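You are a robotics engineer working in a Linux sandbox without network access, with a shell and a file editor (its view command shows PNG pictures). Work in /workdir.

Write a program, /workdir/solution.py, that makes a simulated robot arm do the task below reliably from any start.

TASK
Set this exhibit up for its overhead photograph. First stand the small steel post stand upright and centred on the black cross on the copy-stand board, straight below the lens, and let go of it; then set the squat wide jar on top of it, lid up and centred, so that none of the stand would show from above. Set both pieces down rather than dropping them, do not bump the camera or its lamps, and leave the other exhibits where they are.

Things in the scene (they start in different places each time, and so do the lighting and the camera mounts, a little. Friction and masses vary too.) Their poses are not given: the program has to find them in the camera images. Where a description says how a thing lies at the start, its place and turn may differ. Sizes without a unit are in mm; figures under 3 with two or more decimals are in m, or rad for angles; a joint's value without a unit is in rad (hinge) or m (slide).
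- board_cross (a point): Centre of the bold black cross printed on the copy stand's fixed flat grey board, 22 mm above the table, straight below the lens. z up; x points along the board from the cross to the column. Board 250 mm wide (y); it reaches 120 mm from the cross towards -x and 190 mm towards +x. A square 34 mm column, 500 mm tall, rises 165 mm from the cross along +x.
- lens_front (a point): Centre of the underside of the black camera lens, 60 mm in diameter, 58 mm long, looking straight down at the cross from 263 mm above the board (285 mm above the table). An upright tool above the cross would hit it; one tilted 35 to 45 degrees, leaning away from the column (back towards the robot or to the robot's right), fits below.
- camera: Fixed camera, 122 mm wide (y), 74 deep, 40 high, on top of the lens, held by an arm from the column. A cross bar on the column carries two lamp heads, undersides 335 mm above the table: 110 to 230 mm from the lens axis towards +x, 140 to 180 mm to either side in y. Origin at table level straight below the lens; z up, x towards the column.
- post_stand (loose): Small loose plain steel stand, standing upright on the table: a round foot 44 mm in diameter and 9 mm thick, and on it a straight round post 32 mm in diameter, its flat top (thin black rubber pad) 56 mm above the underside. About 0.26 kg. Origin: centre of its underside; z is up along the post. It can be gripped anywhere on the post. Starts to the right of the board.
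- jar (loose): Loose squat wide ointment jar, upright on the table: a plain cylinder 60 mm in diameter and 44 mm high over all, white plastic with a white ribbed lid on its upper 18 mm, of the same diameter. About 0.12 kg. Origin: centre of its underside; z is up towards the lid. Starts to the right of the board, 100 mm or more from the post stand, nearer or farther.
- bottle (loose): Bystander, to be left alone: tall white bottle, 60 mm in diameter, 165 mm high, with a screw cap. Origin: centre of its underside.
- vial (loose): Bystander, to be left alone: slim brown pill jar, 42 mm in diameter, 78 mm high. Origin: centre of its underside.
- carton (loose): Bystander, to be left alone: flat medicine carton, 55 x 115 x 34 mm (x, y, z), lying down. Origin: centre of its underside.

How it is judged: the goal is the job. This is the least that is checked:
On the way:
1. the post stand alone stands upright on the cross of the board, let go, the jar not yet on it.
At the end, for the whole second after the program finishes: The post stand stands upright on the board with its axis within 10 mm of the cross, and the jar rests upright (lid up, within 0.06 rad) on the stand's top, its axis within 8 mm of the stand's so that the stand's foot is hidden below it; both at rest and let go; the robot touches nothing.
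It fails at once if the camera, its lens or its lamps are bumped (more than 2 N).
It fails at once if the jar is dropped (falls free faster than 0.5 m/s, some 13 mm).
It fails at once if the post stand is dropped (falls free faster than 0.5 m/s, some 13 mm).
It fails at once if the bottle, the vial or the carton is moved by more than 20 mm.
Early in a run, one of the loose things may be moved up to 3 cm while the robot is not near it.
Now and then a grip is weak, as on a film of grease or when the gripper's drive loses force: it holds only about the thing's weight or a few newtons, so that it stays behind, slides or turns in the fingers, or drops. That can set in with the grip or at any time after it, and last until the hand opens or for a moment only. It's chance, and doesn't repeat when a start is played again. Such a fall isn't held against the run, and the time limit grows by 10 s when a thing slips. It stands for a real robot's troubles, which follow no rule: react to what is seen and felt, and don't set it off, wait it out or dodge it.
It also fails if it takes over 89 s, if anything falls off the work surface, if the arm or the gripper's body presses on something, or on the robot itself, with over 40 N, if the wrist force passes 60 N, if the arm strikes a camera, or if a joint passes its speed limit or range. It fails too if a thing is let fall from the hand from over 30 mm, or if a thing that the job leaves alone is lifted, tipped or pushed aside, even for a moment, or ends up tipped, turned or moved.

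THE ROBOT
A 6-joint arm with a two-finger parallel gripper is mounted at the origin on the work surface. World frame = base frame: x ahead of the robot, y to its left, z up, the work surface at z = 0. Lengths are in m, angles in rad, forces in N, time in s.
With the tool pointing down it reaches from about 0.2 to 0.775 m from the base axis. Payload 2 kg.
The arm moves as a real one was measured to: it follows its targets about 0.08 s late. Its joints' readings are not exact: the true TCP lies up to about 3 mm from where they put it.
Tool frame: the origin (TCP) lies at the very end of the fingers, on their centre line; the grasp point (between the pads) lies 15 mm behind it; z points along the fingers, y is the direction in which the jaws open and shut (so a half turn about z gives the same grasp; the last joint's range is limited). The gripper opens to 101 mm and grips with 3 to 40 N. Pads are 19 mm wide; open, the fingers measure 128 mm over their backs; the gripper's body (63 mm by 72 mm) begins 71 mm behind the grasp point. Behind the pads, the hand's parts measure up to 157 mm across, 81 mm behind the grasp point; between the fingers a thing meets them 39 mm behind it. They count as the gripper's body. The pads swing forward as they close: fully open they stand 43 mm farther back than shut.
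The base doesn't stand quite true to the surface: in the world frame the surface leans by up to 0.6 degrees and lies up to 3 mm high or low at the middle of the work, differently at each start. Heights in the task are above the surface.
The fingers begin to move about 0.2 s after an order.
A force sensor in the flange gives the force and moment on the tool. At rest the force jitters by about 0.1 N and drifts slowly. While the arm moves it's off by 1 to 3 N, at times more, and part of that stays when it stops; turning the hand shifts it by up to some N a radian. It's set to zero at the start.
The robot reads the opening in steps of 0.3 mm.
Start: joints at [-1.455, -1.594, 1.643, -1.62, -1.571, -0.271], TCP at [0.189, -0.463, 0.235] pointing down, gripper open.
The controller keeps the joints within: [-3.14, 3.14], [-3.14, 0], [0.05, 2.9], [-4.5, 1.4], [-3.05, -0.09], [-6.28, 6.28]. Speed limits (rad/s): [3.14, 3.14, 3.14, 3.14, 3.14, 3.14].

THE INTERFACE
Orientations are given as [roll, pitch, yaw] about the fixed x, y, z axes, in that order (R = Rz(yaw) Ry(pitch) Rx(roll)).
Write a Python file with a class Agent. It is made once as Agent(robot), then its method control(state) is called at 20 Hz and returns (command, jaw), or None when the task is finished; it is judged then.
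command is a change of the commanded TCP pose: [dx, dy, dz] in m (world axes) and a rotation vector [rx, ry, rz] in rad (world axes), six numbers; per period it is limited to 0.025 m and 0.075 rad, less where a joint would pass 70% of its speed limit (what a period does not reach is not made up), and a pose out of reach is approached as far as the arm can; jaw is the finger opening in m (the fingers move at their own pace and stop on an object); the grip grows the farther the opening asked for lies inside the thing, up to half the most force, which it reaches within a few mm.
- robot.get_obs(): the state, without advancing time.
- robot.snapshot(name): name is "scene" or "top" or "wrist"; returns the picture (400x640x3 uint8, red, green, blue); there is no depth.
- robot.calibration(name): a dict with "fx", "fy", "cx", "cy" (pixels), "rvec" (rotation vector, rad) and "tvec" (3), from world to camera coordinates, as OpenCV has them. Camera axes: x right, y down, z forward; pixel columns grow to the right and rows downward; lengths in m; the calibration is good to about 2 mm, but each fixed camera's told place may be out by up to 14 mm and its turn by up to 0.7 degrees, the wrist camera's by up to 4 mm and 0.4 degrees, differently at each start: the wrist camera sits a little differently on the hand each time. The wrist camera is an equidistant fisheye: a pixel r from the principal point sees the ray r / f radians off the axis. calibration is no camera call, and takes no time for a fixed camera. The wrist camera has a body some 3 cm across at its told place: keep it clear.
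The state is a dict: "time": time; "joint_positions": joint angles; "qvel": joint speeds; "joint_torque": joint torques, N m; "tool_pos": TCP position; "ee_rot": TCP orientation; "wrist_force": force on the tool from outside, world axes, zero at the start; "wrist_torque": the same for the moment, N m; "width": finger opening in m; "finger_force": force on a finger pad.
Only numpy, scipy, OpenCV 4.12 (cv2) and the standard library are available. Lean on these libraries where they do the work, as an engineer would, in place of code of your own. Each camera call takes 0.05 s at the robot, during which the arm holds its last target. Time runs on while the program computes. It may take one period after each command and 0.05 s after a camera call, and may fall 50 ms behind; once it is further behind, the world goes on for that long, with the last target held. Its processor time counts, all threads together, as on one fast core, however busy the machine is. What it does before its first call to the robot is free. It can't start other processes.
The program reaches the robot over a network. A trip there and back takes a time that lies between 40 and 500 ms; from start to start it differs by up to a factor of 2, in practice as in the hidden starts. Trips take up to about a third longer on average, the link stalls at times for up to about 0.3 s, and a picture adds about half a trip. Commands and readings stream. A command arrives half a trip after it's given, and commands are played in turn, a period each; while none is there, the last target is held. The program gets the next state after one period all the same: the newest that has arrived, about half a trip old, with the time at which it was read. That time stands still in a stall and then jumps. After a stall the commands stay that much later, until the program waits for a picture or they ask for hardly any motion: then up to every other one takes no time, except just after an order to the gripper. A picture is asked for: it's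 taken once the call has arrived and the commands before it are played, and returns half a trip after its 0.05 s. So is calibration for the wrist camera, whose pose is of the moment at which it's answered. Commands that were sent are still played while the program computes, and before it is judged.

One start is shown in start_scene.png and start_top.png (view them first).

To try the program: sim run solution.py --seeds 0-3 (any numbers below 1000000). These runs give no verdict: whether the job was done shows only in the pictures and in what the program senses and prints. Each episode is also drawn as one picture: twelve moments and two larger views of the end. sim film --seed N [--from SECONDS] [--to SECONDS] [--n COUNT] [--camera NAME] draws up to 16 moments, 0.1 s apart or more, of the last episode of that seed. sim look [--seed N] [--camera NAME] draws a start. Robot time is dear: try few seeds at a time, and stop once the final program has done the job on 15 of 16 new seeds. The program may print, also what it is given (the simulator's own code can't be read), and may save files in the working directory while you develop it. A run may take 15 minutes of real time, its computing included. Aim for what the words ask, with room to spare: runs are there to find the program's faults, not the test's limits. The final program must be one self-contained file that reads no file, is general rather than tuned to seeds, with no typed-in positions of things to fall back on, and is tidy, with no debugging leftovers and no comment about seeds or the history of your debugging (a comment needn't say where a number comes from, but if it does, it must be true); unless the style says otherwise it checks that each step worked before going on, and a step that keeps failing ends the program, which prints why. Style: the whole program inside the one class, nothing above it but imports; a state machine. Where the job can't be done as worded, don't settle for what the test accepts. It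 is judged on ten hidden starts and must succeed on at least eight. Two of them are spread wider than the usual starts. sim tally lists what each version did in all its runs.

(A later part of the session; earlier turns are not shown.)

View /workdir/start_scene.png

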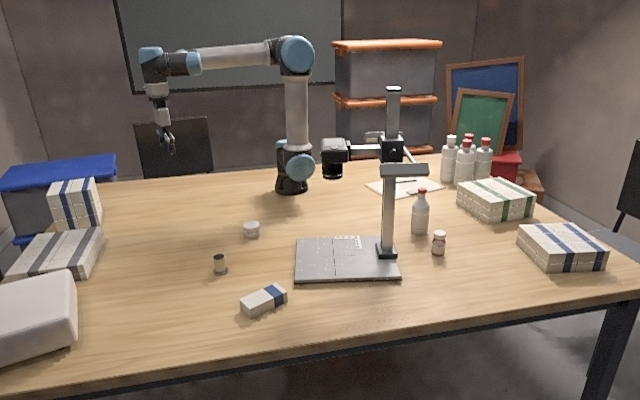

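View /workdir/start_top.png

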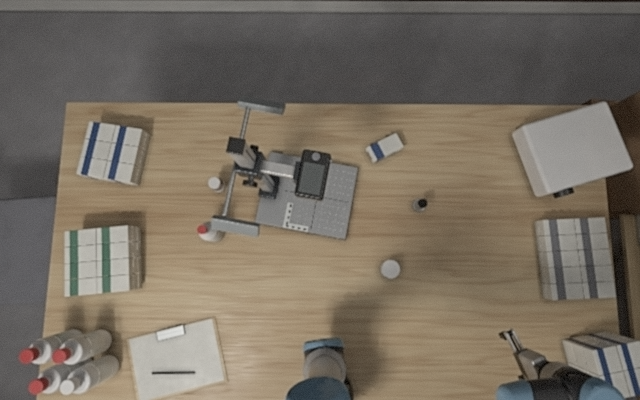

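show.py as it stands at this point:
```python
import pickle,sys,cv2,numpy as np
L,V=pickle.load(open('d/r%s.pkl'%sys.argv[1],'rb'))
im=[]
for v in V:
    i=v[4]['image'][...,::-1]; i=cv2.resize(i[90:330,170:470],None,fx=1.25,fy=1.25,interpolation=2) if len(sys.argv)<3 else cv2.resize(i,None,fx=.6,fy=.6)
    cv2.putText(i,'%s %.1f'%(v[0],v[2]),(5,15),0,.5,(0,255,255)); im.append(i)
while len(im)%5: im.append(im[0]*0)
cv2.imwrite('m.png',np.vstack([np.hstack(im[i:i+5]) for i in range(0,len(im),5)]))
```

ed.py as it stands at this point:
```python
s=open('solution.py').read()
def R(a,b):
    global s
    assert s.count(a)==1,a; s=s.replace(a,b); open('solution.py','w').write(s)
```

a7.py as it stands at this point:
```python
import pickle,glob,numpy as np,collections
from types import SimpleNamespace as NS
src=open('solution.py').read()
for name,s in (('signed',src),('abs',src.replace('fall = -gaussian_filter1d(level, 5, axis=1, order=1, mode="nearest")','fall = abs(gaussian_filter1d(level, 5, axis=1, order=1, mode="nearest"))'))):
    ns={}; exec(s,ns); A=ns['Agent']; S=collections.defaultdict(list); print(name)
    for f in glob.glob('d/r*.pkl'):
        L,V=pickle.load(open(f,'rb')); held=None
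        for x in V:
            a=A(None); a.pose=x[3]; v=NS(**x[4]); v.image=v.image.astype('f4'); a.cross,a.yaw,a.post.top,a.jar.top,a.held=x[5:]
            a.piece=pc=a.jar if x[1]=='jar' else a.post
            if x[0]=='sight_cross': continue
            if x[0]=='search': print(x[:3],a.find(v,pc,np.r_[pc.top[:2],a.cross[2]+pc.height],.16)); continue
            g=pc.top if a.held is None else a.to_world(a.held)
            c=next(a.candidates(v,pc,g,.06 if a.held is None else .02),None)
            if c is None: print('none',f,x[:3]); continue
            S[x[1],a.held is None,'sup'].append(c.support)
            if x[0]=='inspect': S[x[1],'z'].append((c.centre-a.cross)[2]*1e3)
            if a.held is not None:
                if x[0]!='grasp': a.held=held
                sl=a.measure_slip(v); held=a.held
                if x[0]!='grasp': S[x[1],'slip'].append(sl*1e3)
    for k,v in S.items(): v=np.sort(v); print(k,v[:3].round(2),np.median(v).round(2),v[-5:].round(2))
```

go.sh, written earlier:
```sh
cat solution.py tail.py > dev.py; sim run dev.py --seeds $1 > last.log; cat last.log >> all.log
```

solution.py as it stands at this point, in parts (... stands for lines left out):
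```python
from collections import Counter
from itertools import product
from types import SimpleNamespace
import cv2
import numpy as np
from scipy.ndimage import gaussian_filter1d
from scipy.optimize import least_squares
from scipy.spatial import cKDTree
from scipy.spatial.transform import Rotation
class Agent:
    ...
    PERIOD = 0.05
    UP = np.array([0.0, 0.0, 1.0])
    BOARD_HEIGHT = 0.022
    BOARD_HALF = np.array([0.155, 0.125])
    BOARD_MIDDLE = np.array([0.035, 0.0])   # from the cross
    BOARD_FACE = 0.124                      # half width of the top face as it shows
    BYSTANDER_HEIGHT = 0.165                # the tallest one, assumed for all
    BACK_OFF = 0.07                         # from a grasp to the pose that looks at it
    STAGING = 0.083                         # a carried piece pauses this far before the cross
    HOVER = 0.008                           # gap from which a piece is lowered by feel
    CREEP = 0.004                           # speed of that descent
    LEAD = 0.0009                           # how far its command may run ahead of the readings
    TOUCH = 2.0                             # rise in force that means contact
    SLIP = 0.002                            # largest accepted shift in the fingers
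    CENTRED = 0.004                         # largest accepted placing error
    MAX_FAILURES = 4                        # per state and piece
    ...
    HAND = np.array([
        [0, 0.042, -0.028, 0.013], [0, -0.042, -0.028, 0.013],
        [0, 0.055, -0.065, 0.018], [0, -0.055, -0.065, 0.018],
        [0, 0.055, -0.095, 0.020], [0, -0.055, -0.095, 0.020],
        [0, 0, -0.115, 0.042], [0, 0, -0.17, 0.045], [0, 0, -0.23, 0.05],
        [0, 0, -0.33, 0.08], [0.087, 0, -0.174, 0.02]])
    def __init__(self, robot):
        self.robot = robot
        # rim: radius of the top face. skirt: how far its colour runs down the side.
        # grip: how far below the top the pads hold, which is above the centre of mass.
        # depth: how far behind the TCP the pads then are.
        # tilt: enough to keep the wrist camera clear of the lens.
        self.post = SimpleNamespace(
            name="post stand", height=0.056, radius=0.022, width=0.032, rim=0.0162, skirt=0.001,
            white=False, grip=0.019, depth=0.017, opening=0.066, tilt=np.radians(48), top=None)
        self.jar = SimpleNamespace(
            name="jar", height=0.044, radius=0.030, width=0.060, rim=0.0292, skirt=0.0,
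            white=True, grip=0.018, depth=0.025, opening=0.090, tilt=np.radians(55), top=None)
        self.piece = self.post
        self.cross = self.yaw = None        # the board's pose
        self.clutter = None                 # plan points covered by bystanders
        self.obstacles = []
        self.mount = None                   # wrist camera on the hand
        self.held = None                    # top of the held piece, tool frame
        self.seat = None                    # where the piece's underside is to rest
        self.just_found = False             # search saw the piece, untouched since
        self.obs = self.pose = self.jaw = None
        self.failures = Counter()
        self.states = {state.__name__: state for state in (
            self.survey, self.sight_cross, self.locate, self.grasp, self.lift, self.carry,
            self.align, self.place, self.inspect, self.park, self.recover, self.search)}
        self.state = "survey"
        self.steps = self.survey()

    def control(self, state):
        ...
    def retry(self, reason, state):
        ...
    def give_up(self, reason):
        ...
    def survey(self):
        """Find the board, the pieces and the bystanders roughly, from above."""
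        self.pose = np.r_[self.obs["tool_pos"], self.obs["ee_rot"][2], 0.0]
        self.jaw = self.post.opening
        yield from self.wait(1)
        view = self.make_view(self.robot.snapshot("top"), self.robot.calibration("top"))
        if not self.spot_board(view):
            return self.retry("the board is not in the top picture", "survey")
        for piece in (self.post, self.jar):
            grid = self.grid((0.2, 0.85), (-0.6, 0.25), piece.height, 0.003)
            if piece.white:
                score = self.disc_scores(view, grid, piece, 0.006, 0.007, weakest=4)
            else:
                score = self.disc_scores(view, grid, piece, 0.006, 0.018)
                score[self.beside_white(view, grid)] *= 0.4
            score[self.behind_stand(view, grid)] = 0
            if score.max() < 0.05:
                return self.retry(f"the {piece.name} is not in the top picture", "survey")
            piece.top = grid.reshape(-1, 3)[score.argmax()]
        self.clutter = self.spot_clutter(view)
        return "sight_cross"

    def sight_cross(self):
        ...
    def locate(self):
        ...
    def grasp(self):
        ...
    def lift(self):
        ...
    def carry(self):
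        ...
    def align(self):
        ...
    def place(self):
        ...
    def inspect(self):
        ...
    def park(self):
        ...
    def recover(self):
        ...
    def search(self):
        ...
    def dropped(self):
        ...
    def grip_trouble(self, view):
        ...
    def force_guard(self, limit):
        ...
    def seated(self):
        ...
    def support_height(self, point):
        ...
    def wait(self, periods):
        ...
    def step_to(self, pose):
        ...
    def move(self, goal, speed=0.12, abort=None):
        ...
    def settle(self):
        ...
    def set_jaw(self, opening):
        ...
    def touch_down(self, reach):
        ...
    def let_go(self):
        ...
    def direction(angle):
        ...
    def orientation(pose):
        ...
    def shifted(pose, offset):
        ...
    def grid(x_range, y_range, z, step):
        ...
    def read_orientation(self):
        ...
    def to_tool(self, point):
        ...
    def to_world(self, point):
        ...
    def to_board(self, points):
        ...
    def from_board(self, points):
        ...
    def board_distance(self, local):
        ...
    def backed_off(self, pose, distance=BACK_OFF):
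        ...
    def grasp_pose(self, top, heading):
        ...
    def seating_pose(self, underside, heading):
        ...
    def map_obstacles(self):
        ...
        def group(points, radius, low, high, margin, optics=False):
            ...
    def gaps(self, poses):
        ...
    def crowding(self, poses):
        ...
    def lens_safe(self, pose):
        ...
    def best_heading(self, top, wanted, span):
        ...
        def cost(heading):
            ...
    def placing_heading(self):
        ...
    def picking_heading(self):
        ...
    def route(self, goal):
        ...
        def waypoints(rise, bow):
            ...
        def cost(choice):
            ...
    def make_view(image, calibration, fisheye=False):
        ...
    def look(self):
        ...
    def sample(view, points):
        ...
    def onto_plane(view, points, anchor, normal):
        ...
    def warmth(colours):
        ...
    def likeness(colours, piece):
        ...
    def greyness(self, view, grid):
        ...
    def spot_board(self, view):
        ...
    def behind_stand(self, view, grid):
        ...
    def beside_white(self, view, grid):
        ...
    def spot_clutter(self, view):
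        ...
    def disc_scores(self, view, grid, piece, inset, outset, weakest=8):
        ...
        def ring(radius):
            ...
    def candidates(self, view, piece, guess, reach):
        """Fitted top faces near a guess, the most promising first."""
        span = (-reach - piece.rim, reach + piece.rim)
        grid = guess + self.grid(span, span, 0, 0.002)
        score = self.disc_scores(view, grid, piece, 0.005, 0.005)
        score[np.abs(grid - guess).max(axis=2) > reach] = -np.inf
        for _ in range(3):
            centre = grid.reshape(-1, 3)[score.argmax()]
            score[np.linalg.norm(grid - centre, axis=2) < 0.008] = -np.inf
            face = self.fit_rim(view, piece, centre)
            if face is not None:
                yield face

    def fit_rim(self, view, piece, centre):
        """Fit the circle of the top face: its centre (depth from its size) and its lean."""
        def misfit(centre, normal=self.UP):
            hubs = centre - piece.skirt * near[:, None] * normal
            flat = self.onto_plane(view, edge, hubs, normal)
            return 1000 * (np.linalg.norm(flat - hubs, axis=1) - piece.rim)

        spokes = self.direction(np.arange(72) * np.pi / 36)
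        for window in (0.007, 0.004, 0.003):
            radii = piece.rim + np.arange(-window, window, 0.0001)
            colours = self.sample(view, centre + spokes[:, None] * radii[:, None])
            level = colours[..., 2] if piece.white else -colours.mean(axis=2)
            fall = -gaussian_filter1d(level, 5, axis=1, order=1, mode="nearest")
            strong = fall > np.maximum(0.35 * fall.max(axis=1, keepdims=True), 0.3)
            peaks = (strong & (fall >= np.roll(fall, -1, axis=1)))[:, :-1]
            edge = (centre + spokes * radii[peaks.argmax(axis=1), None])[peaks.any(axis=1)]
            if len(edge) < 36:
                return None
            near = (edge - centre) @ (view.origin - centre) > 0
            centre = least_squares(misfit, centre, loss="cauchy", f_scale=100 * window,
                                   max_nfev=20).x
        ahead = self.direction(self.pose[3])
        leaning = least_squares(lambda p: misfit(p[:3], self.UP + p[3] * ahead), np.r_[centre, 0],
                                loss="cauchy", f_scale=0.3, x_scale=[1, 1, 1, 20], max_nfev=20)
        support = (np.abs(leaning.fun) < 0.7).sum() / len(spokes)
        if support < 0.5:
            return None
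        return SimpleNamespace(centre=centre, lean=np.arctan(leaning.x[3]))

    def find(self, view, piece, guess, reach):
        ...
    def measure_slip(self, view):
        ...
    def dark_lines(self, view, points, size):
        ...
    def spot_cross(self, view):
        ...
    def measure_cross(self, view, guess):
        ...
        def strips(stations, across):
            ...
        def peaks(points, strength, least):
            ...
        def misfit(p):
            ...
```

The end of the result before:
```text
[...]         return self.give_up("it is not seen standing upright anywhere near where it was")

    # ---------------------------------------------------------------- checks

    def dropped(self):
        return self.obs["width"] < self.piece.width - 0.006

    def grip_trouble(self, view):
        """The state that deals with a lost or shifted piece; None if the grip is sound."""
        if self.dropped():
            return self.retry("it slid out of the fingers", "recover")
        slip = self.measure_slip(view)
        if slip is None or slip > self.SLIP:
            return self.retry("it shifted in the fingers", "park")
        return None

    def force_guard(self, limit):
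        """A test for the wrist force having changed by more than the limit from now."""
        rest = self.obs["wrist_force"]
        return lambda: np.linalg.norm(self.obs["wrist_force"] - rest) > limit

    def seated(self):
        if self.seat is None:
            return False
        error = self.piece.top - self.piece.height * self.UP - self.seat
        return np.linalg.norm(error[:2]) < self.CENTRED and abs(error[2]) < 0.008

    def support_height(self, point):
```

```bash
cd /workdir; sim run solution.py --seeds 1000-1003 | tee f1.log; grep -q -i "giving up\|Traceback" f1.log || sim run solution.py --seeds 1004-1007 | tee f2.log
```

```text
seed 1000: ran (42.09 s, 0.29 s of it while the program computed)
  peaks (forces smoothed over 0.04 s; joint_speed as a share of its limit): {'wrist_N': 12.03, 'joint_speed': 0.43}
  printed:
    21.8 s: the post stand is set, seen 0.4 mm off centre
    40.6 s: the jar is set, seen 0.5 mm off centre
seed 1001: ran (46.45 s, 0.27 s of it while the program computed)
  peaks (forces smoothed over 0.04 s; joint_speed as a share of its limit): {'wrist_N': 9.82, 'joint_speed': 0.37}
  printed:
    22.8 s: the post stand is set, seen 1.0 mm off centre
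    45.0 s: the jar is set, seen 1.0 mm off centre
seed 1002: ran (48.56 s, 0.28 s of it while the program computed)
  peaks (forces smoothed over 0.04 s; joint_speed as a share of its limit): {'wrist_N': 7.74, 'joint_speed': 0.35}
  printed:
    11.3 s, lift, post stand: it shifted in the fingers
    30.4 s: the post stand is set, seen 0.4 mm off centre
    47.1 s: the jar is set, seen 0.3 mm off centre
seed 1003: ran (45.25 s, 0.38 s of it while the program computed)
  peaks (forces smoothed over 0.04 s; joint_speed as a share of its limit): {'wrist_N': 3.53, 'joint_speed': 0.32}
  printed:
    20.7 s: the post stand is set, seen 0.5 mm off centre
    39.9 s, inspect, jar: it is not standing where it was let go
    Giving up in search, jar: it is not seen standing upright anywhere near where it was
seed 1000 drawn, picture: /workdir/pics/film_21_1000.png
seed 1001 drawn, picture: /workdir/pics/film_21_1001.png
seed 1002 drawn, picture: /workdir/pics/film_21_1002.png
seed 1003 drawn, picture: /workdir/pics/film_21_1003.png
4 run
```

View /workdir/pics/film_21_1003.png

```bash
cd /workdir; f=$(sim film --seed 1003 --from 34 --to 41.5 --n 16 --camera wrist | awk '{print $2}'); cp $f m.png
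```

View /workdir/m.png

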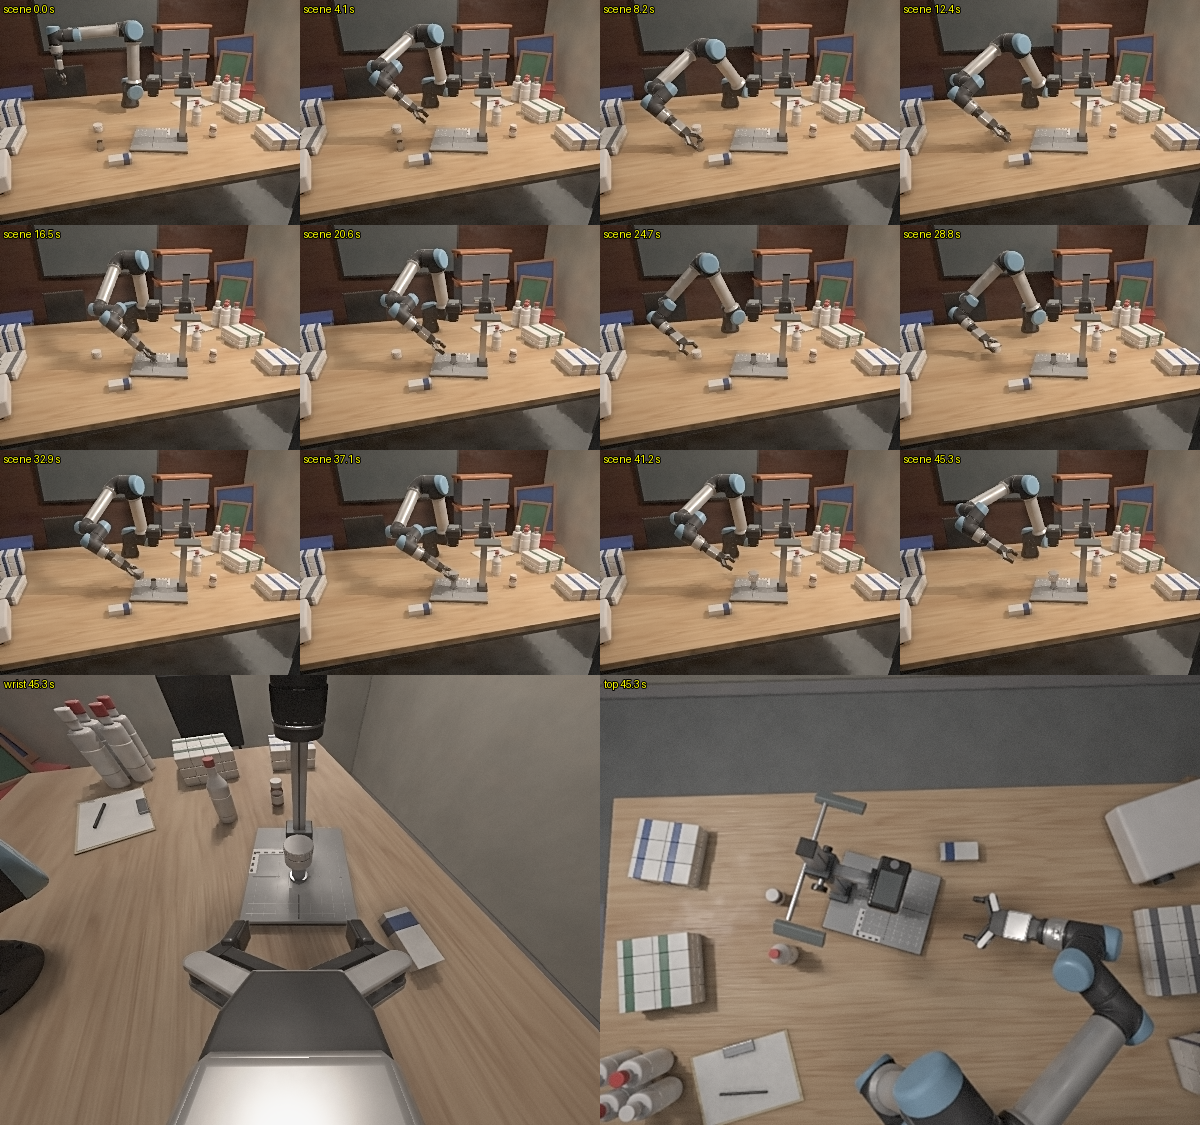

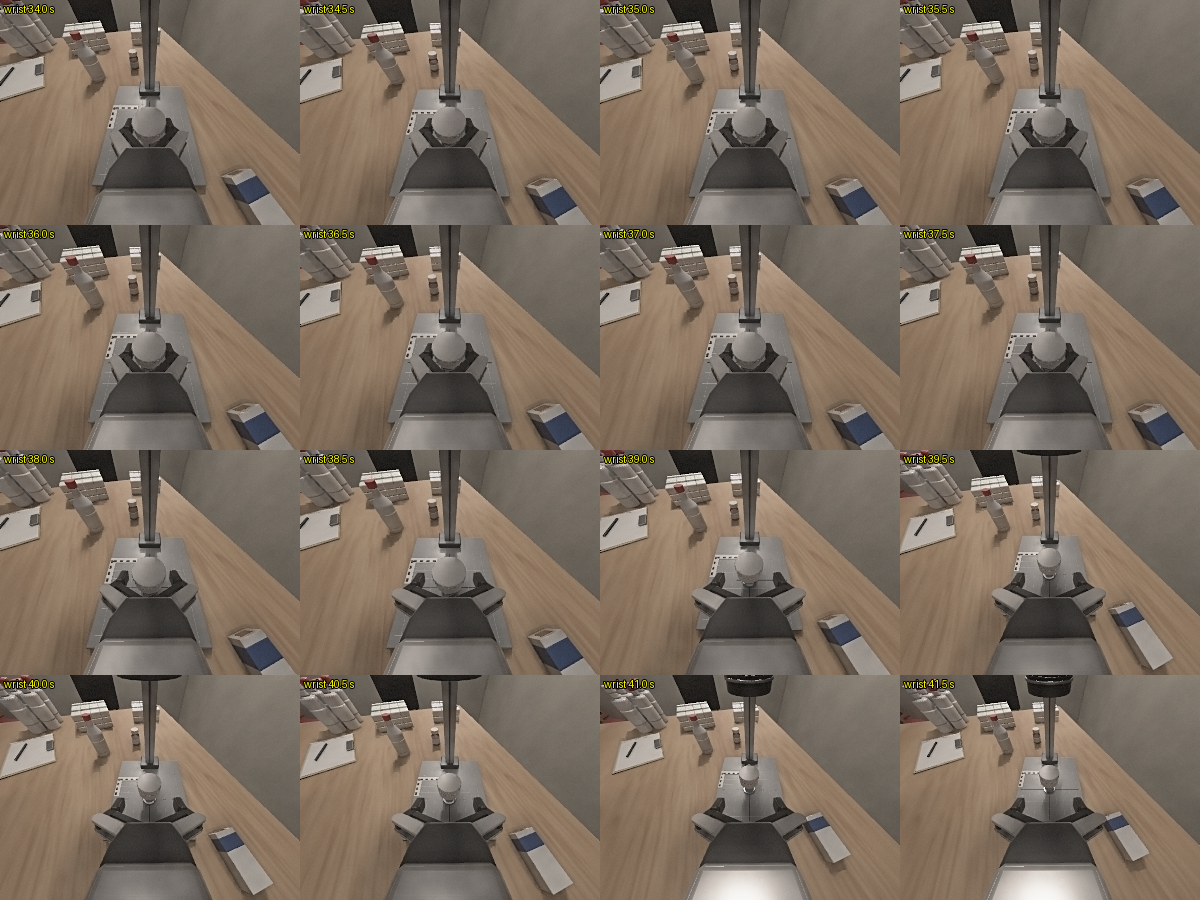

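```bash
cd /workdir; sh go.sh 1003; tail -16 last.log; k=$(grep " key " last.log | awk '{print $2}'); python3 show.py $k
```

View /workdir/m.png

```text
    #      jar [ 0.4054 -0.2723  0.0849] d [ 0. -0. -0.] lean 0.020 sup 0.00
    #31.0 align [ 0.5822 -0.0079  0.0522  1.2682  0.9599] w 0.0594 f 22.8
    #      jar [ 0.5767 -0.0282  0.085 ] d [-0.  -0.1  0.1] lean 0.027 sup 0.00
    #      cross True [0.6013 0.0517 0.021 ] 1.269
    #      post stand [0.6011 0.0523 0.0763] d [ 0.2  1.3 -0.7] lean -0.016 sup 0.00
    #31.8 place [ 0.5822 -0.0079  0.0527  1.2682  0.9599] w 0.0594 f 22.8
    #      jar [ 0.5768 -0.0282  0.129 ] d [ 0.2 -0.   0. ] lean 0.037 sup 0.00
    #      jar [0.601  0.0515 0.1289] d [-0.1  0.1 -0.2] lean 0.055 sup 0.00
    #39.1 inspect [0.5893 0.017  0.1273 1.2682 0.9599] w 0.0900 f 0.0
    39.7 s, inspect, jar: it is not standing where it was let go
    #39.7 search [0.5893 0.017  0.1273 1.2682 0.9599] w 0.0900 f 0.0
    Giving up in search, jar: it is not seen standing upright anywhere near where it was
    #43.7 failed [ 0.5446 -0.1262  0.1873  1.2682  0.9599] w 0.0900 f 0.0
    key 610_60
seed 1003 drawn, picture: /workdir/pics/film_22_1003.png
1 run
```

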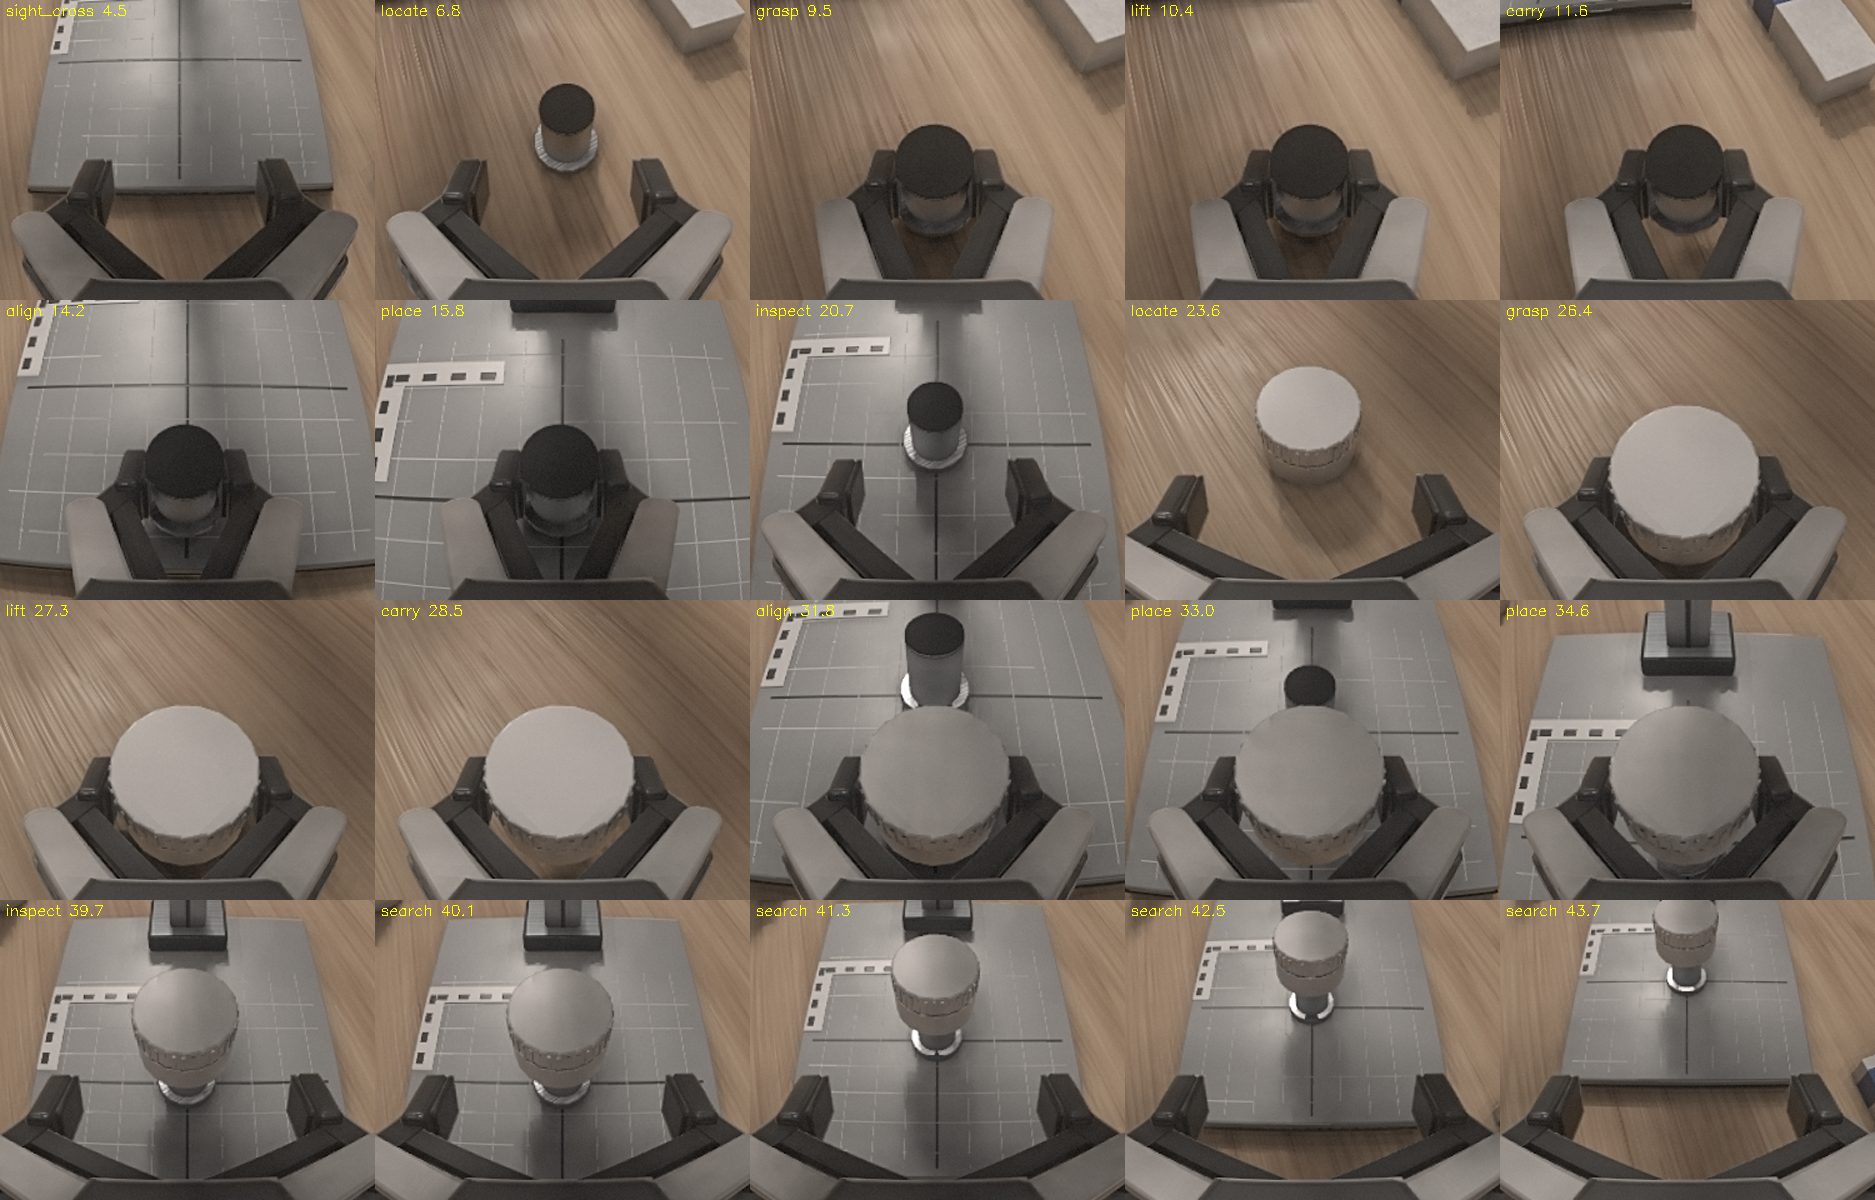

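```bash
cd /workdir; python3 - <<'E'
from ed import R
R('''        score = self.disc_scores(view, grid, piece, 0.005, 0.005)
        score[np.abs(grid - guess).max(axis=2) > reach] = -np.inf
        for _ in range(3):
            centre = grid.reshape(-1, 3)[score.argmax()]
            score[np.linalg.norm(grid - centre, axis=2) < 0.008] = -np.inf
            face = self.fit_rim(view, piece, centre)
''','''        score = self.disc_scores(view, grid, piece, 0.005, 0.005)
        score[np.abs(grid - guess).max(axis=2) > reach] = -np.inf
        starts = []
        while len(starts) < 3 and score.max() > 0:
            starts.append(grid.reshape(-1, 3)[score.argmax()])
            score[np.linalg.norm(grid - starts[-1], axis=2) < 0.008] = -np.inf
        # In shade or against glare a face may show by its outline only.
        patch = self.sample(view, grid)[..., 2].astype(np.uint8)
        circles = cv2.HoughCircles(
            patch, cv2.HOUGH_GRADIENT, 1, 4, param1=50, param2=8,
            minRadius=round(0.85 * piece.rim / step), maxRadius=round(1.15 * piece.rim / step))
        if circles is not None:
            starts += [grid[int(row), int(column)] for column, row, _ in circles[0, :3]]
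        for centre in starts + [guess]:
            face = self.fit_rim(view, piece, centre)
''')
R('''        span = (-reach - piece.rim, reach + piece.rim)
        grid = guess + self.grid(span, span, 0, 0.002)
''','''        span, step = (-reach - piece.rim, reach + piece.rim), 0.002
        grid = guess + self.grid(span, span, 0, step)
''')
R('''            level = colours[..., 2] if piece.white else -colours.mean(axis=2)
            fall = -gaussian_filter1d(level, 5, axis=1, order=1, mode="nearest")
            strong = fall > np.maximum(0.35 * fall.max(axis=1, keepdims=True), 0.3)
            peaks = (strong & (fall >= np.roll(fall, -1, axis=1)))[:, :-1]
''','''            slopes = gaussian_filter1d(colours, 5, axis=1, order=1, mode="nearest")
            slope = np.abs(slopes).max(axis=2) if piece.white else slopes.mean(axis=2)
            strong = slope > np.maximum(0.35 * slope.max(axis=1, keepdims=True), 0.3)
            peaks = (strong & (slope >= np.roll(slope, -1, axis=1)))[:, :-1]
''')
E
cat > a7.py <<'E'
import pickle,glob,numpy as np,collections
from types import SimpleNamespace as NS
s=open('solution.py').read().replace("lean=np.arctan(leaning.x[3]))","lean=np.arctan(leaning.x[3]),support=support)")
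ns={}; exec(s,ns); A=ns['Agent']; S=collections.defaultdict(list); rng=np.random.default_rng(0); N=0
for f in glob.glob('d/r*.pkl'):
    L,V=pickle.load(open(f,'rb')); held=None
    for x in V:
        a=A(None); a.pose=x[3]; v=NS(**x[4]); v.image=v.image.astype('f4'); a.cross,a.yaw,a.post.top,a.jar.top,a.held=x[5:]
        a.piece=pc=a.jar if x[1]=='jar' else a.post
        if x[0]=='sight_cross': continue
        if x[0]=='search': print(f,x[:3],[None if t is None else t.round(4).tolist() for t in [a.find(v,pc,np.r_[pc.top[:2],a.cross[2]+pc.height+d],.16) for d in (0,-.022,.056)]]); continue
        g=pc.top if a.held is None else a.to_world(a.held)
        c=next(a.candidates(v,pc,g,.06 if a.held is None else .02),None)
        if c is None: print('none',f,x[:3]); continue
        for i in range(3):
            e=np.r_[g[:2]+.12*a.direction(rng.uniform(0,6.3))[:2],pc.height+.011]; t=a.find(v,pc,e,.05); N+=1
            if t is not None and np.linalg.norm(t-c.centre)>.015: print('FALSE',f,x[:3],t,c.centre)
        S[x[1],a.held is None,'sup'].append(c.support)
        if x[0]=='inspect': S[x[1],'z'].append((c.centre-a.cross)[2]*1e3); S[x[1],'xy'].append(np.linalg.norm((a.find(v,pc,g,.04)-a.cross)[:2])*1e3)
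        if a.held is not None:
            if x[0]!='grasp': a.held=held
            sl=a.measure_slip(v); held=a.held
            if x[0]!='grasp': S[x[1],'slip'].append(-1 if sl is None else sl*1e3)
print(N)
for k,v in S.items(): v=np.sort(v); print(k,v[:3].round(2),np.median(v).round(2),v[-5:].round(2))
E
python3 a7.py
```

```text
FALSE d/r485_25.pkl ('locate', 'post stand', 7.25) [ 0.52700083 -0.18334032  0.06372912] [ 0.49544176 -0.26889394  0.05369851]
FALSE d/r635_140.pkl ('inspect', 'post stand', 23.2917) [0.66138905 0.31217125 0.08192142] [0.63354892 0.1435051  0.07946968]
<string>:603: RuntimeWarning: invalid value encountered in divide
<string>:603: RuntimeWarning: divide by zero encountered in divide
<string>:603: RuntimeWarning: invalid value encountered in multiply
Traceback (most recent call last):
  File "/workdir/a7.py", line 16, in <module>
    e=np.r_[g[:2]+.12*a.direction(rng.uniform(0,6.3))[:2],pc.height+.011]; t=a.find(v,pc,e,.05); N+=1
                                                                             ~~~~~~^^^^^^^^^^^^
  File "<string>", line 730, in find
  File "<string>", line 694, in candidates
  File "<string>", line 717, in fit_rim
ValueError: Residuals are not finite in the initial point.
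```

```bash
cd /workdir; python3 - <<'E'
from ed import R
R('''                                   max_nfev=20).x
''','''                                   max_nfev=20).x
            if np.linalg.norm(centre - start) > 0.06:
                return None
''')
R('''    def fit_rim(self, view, piece, centre):
        """Fit the circle of the top face: its centre (depth from its size) and its lean."""
''','''    def fit_rim(self, view, piece, start):
        """Fit the circle of the top face; None if there is no such circle.

        Gives its centre (the depth follows from its size), its lean, and the share of the
        circle that edges in the picture support.
        """
''')
R('''        spokes = self.direction(np.arange(72) * np.pi / 36)
''','''        centre, spokes = start, self.direction(np.arange(72) * np.pi / 36)
''')
R("lean=np.arctan(leaning.x[3]))","lean=np.arctan(leaning.x[3]), support=support)")
R("if abs(face.lean) > 0.25 or not","if face.support < 0.72 or abs(face.lean) > 0.25 or not")
R('''            self.cross, self.yaw = fit.x[:3], fit.x[3]
''','''            self.cross, self.yaw = fit.x[:3], fit.x[3]
            if abs(self.cross[2] - self.BOARD_HEIGHT) > 0.018:
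                break
''')
R(" and abs(fit.x[2] - self.BOARD_HEIGHT) < 0.018:",":")
E
python3 a7.py
```

```text
d/r590_190.pkl ('search', 'post stand', 18.175) [None, None, None]
d/r590_190.pkl ('search', 'post stand', 19.4) [[0.5439, -0.037, 0.0565], [0.5439, -0.037, 0.0566], None]
none d/r590_190.pkl ('place', 'jar', 48.55)
d/r590_190.pkl ('search', 'jar', 51.025) [[0.5464, 0.135, 0.0689], [0.5464, 0.1351, 0.0689], None]
d/r590_190.pkl ('search', 'jar', 52.275) [[0.5465, 0.1351, 0.0689], [0.5465, 0.1352, 0.0689], None]
d/r590_190.pkl ('search', 'jar', 53.4583) [[0.5466, 0.1351, 0.0689], [0.5466, 0.1351, 0.0689], None]
d/r590_190.pkl ('search', 'jar', 54.6833) [[0.5465, 0.135, 0.0689], [0.5465, 0.135, 0.0689], None]
d/r610_60.pkl ('search', 'jar', 40.1083) [None, None, [0.6014, 0.0529, 0.1175]]
d/r610_60.pkl ('search', 'jar', 41.275) [None, None, [0.6013, 0.054, 0.1174]]
d/r610_60.pkl ('search', 'jar', 42.5083) [None, None, [0.6011, 0.0543, 0.1176]]
d/r610_60.pkl ('search', 'jar', 43.6667) [None, None, [0.6, 0.0525, 0.1202]]
d/r670_160.pkl ('search', 'post stand', 18.45) [None, None, None]
d/r670_160.pkl ('search', 'post stand', 19.6833) [[0.6208, -0.0366, 0.0513], [0.6207, -0.0367, 0.0514], None]
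none d/r670_160.pkl ('place', 'jar', 47.2083)
d/r670_160.pkl ('search', 'jar', 49.65) [None, None, None]
d/r670_160.pkl ('search', 'jar', 50.7833) [[0.7007, 0.0926, 0.0658], [0.7007, 0.0926, 0.0658], None]
570
('post stand', True, 'sup') [0.93 0.93 0.93] 0.97 [0.99 0.99 0.99 1.   1.  ]
('post stand', False, 'sup') [0.65 0.65 0.68] 0.83 [0.92 0.92 0.92 0.93 0.97]
('post stand', 'slip') [0.01 0.02 0.03] 0.24 [0.48 0.56 0.62 2.38 4.11]
('post stand', 'z') [52.52 53.09 53.52] 54.73 [55.2  55.58 57.14 57.16 57.52]
('post stand', 'xy') [0.21 0.27 0.47] 0.86 [1.19 1.24 1.26 1.35 1.69]
('jar', True, 'sup') [0.82 0.83 0.86] 0.96 [0.99 0.99 0.99 1.   1.  ]
('jar', False, 'sup') [0.79 0.86 0.88] 0.96 [0.99 1.   1.   1.   1.  ]
('jar', 'slip') [0.02 0.03 0.05] 0.14 [0.29 0.33 0.33 0.36 0.37]
('jar', 'z') [96.89 98.14 98.63] 99.26 [ 99.58 100.22 100.82 100.88 101.44]
('jar', 'xy') [0.8  0.83 1.05] 1.5 [1.87 3.22 3.32 5.02 5.37]
```

```bash
cd /workdir; rm -f fin.log; for r in 2000-2003 2004-2007 2008-2011 2012-2015; do sim run solution.py --seeds $r | tee -a fin.log; grep -q -i "giving up\|Traceback" fin.log && break; done
```

```text
seed 2000: ran (48.27 s, 0.31 s of it while the program computed)
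  peaks (forces smoothed over 0.04 s; joint_speed as a share of its limit): {'wrist_N': 4.79, 'joint_speed': 0.25}
  printed:
    24.1 s: the post stand is set, seen 0.5 mm off centre
    46.8 s: the jar is set, seen 0.2 mm off centre
seed 2001: ran (42.86 s, 0.31 s of it while the program computed)
  peaks (forces smoothed over 0.04 s; joint_speed as a share of its limit): {'wrist_N': 6.28, 'joint_speed': 0.3}
  printed:
    21.2 s: the post stand is set, seen 0.2 mm off centre
    41.4 s: the jar is set, seen 0.2 mm off centre
seed 2002: ran (40.53 s, 0.41 s of it while the program computed)
  peaks (forces smoothed over 0.04 s; joint_speed as a share of its limit): {'wrist_N': 7.73, 'joint_speed': 0.38}
  printed:
    20.6 s: the post stand is set, seen 0.1 mm off centre
    39.1 s: the jar is set, seen 0.1 mm off centre
seed 2003: ran (42.92 s, 0.31 s of it while the program computed)
  peaks (forces smoothed over 0.04 s; joint_speed as a share of its limit): {'wrist_N': 7.84, 'joint_speed': 0.34}
  printed:
    22.6 s: the post stand is set, seen 0.7 mm off centre
    41.5 s: the jar is set, seen 0.8 mm off centre
seed 2000 drawn, picture: /workdir/pics/film_26_2000.png
seed 2001 drawn, picture: /workdir/pics/film_26_2001.png
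seed 2002 drawn, picture: /workdir/pics/film_26_2002.png
seed 2003 drawn, picture: /workdir/pics/film_26_2003.png
4 run
seed 2004: ran (43.63 s, 0.29 s of it while the program computed)
  peaks (forces smoothed over 0.04 s; joint_speed as a share of its limit): {'wrist_N': 6.54, 'joint_speed': 0.31}
  printed:
    22.0 s: the post stand is set, seen 0.5 mm off centre
    42.1 s: the jar is set, seen 0.4 mm off centre
seed 2005: ran (54.87 s, 0.3 s of it while the program computed)
  peaks (forces smoothed over 0.04 s; joint_speed as a share of its limit): {'wrist_N': 4.98, 'joint_speed': 0.27}
  printed:
    12.4 s, lift, post stand: it shifted in the fingers
    32.8 s: the post stand is set, seen 0.6 mm off centre
    53.4 s: the jar is set, seen 1.2 mm off centre
seed 2006: ran (44.83 s, 0.31 s of it while the program computed)
  peaks (forces smoothed over 0.04 s; joint_speed as a share of its limit): {'wrist_N': 4.07, 'joint_speed': 0.27}
  printed:
    24.8 s: the post stand is set, seen 0.6 mm off centre
    43.4 s: the jar is set, seen 2.7 mm off centre
seed 2007: ran (59.05 s, 0.3 s of it while the program computed)
  peaks (forces smoothed over 0.04 s; joint_speed as a share of its limit): {'wrist_N': 5.87, 'joint_speed': 0.29}
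  printed:
    12.1 s, lift, post stand: it shifted in the fingers
    31.2 s: the post stand is set, seen 0.3 mm off centre
    37.7 s, lift, jar: it shifted in the fingers
    57.6 s: the jar is set, seen 0.9 mm off centre
seed 2004 drawn, picture: /workdir/pics/film_30_2004.png
seed 2005 drawn, picture: /workdir/pics/film_30_2005.png
seed 2006 drawn, picture: /workdir/pics/film_30_2006.png
seed 2007 drawn, picture: /workdir/pics/film_30_2007.png
4 run
seed 2008: ran (46.98 s, 0.33 s of it while the program computed)
  peaks (forces smoothed over 0.04 s; joint_speed as a share of its limit): {'wrist_N': 5.4, 'joint_speed': 0.3}
  printed:
    22.1 s: the post stand is set, seen 0.8 mm off centre
    45.5 s: the jar is set, seen 0.3 mm off centre
seed 2009: ran (40.83 s, 0.31 s of it while the program computed)
  peaks (forces smoothed over 0.04 s; joint_speed as a share of its limit): {'wrist_N': 7.45, 'joint_speed': 0.39}
  printed:
    21.9 s: the post stand is set, seen 1.0 mm off centre
    39.4 s: the jar is set, seen 0.5 mm off centre
seed 2010: ran (43.06 s, 0.33 s of it while the program computed)
  peaks (forces smoothed over 0.04 s; joint_speed as a share of its limit): {'wrist_N': 6.73, 'joint_speed': 0.35}
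  printed:
    23.7 s: the post stand is set, seen 0.6 mm off centre
    41.6 s: the jar is set, seen 0.6 mm off centre
seed 2011: ran (44.58 s, 0.32 s of it while the program computed)
  peaks (forces smoothed over 0.04 s; joint_speed as a share of its limit): {'wrist_N': 5.85, 'joint_speed': 0.32}
  printed:
    22.6 s: the post stand is set, seen 0.4 mm off centre
    43.1 s: the jar is set, seen 1.3 mm off centre
seed 2008 drawn, picture: /workdir/pics/film_34_2008.png
seed 2009 drawn, picture: /workdir/pics/film_34_2009.png
seed 2010 drawn, picture: /workdir/pics/film_34_2010.png
seed 2011 drawn, picture: /workdir/pics/film_34_2011.png
4 run
seed 2012: ran (49.67 s, 0.29 s of it while the program computed)
  peaks (forces smoothed over 0.04 s; joint_speed as a share of its limit): {'wrist_N': 11.67, 'joint_speed': 0.44}
  printed:
    11.9 s, lift, post stand: it shifted in the fingers
    28.9 s: the post stand is set, seen 0.6 mm off centre
    48.2 s: the jar is set, seen 0.9 mm off centre
seed 2013: ran (45.32 s, 0.28 s of it while the program computed)
  peaks (forces smoothed over 0.04 s; joint_speed as a share of its limit): {'wrist_N': 8.28, 'joint_speed': 0.35}
  printed:
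    25.1 s: the post stand is set, seen 0.7 mm off centre
    43.8 s: the jar is set, seen 1.0 mm off centre
seed 2014: ran (43.96 s, 0.28 s of it while the program computed)
  peaks (forces smoothed over 0.04 s; joint_speed as a share of its limit): {'wrist_N': 6.98, 'joint_speed': 0.32}
  printed:
    22.8 s: the post stand is set, seen 0.6 mm off centre
    42.5 s: the jar is set, seen 0.6 mm off centre
seed 2015: ran (41.71 s, 0.29 s of it while the program computed)
  peaks (forces smoothed over 0.04 s; joint_speed as a share of its limit): {'wrist_N': 7.78, 'joint_speed': 0.34}
  printed:
    22.2 s: the post stand is set, seen 0.1 mm off centre
    40.3 s: the jar is set, seen 0.5 mm off centre
seed 2012 drawn, picture: /workdir/pics/film_38_2012.png
seed 2013 drawn, picture: /workdir/pics/film_38_2013.png
seed 2014 drawn, picture: /workdir/pics/film_38_2014.png
seed 2015 drawn, picture: /workdir/pics/film_38_2015.png
4 run
```

```bash
cd /workdir; python3 - <<'E'
import cv2,glob,numpy as np
o=[]
for s in range(2000,2016):
    i=cv2.imread(glob.glob(f'pics/film_*_{s}.png')[0]); up=lambda a:cv2.resize(a,(380,220),interpolation=2)
    o.append(cv2.putText(np.hstack([up(i[80:190,60:250]),up(i[530:640,960:1150]),i[810:1030,190:410]]),str(s),(5,20),0,.7,(0,255,255),2))
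cv2.imwrite('m.png',np.vstack([np.hstack(o[i:i+2]) for i in range(0,16,2)]))
E
sim tally; awk 'length>100' solution.py; grep -n -i "seed\|open(\|pickle" solution.py
```

View /workdir/m.png

```text
version 1, p0.py: 1 runs, on seeds 0; peak wrist force 0 N, highest fall 0 mm, largest shift of a thing to be left alone 0 mm
version 2, p1.py: 1 runs, on seeds 0; peak wrist force 2 N, highest fall 0 mm, largest shift of a thing to be left alone 0 mm
version 3, dev.py: 1 runs, on seeds 0; peak wrist force 20 N, highest fall 0 mm, largest shift of a thing to be left alone 0 mm
version 4, dev.py: 3 runs, on seeds 20-22; peak wrist force 2 N, highest fall 0 mm, largest shift of a thing to be left alone 0 mm
version 5, dev.py: 3 runs, on seeds 20-22; peak wrist force 10 N, highest fall 0 mm, largest shift of a thing to be left alone 0 mm
version 6, dev.py: 6 runs, on seeds 9,11,15-16,39,46; peak wrist force 11 N, highest fall 0 mm, largest shift of a thing to be left alone 0 mm
version 7, drop.py: 1 runs, on seeds 68; peak wrist force 5 N, highest fall 42 mm, largest shift of a thing to be left alone 0 mm
version 8, drop.py: 1 runs, on seeds 66; peak wrist force 5 N, highest fall 34 mm, largest shift of a thing to be left alone 0 mm
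version 9, solution.py: 4 runs, on seeds 1000-1003; peak wrist force 12 N, highest fall 0 mm, largest shift of a thing to be left alone 0 mm
version 10, dev.py: 1 runs, on seeds 1003; peak wrist force 7 N, highest fall 0 mm, largest shift of a thing to be left alone 0 mm
version 11, solution.py as it stands: 16 runs, on seeds 2000-2015; peak wrist force 12 N, highest fall 0 mm, largest shift of a thing to be left alone 0 mm
```

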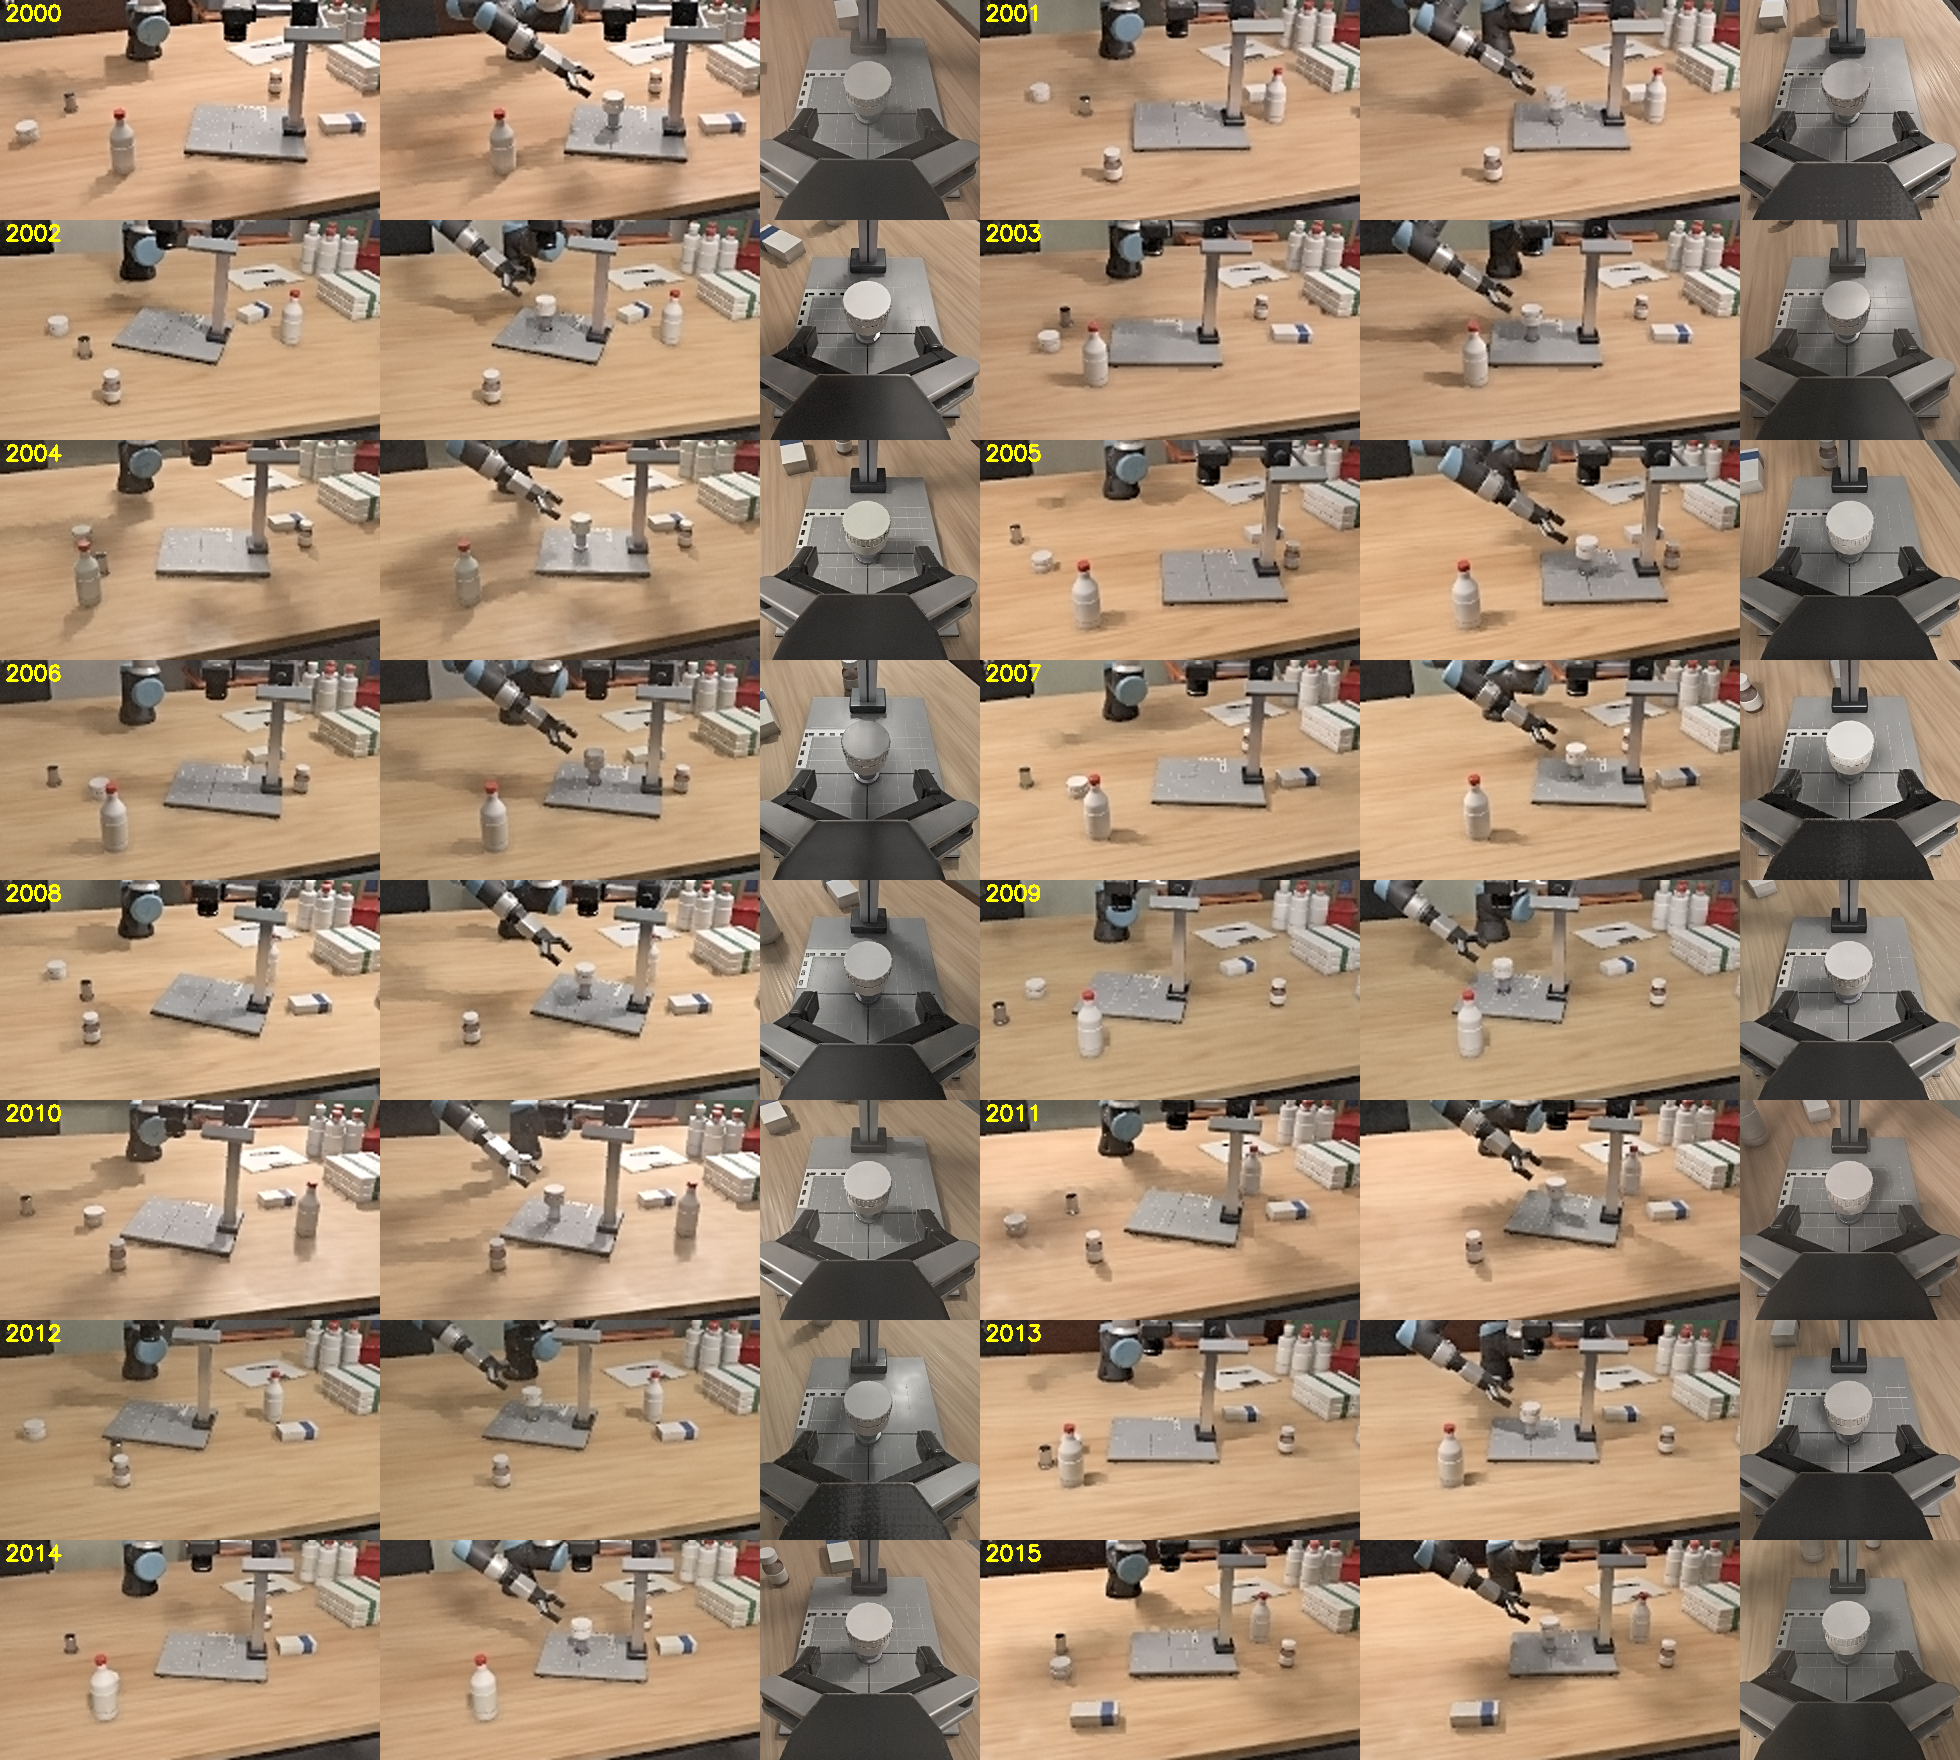

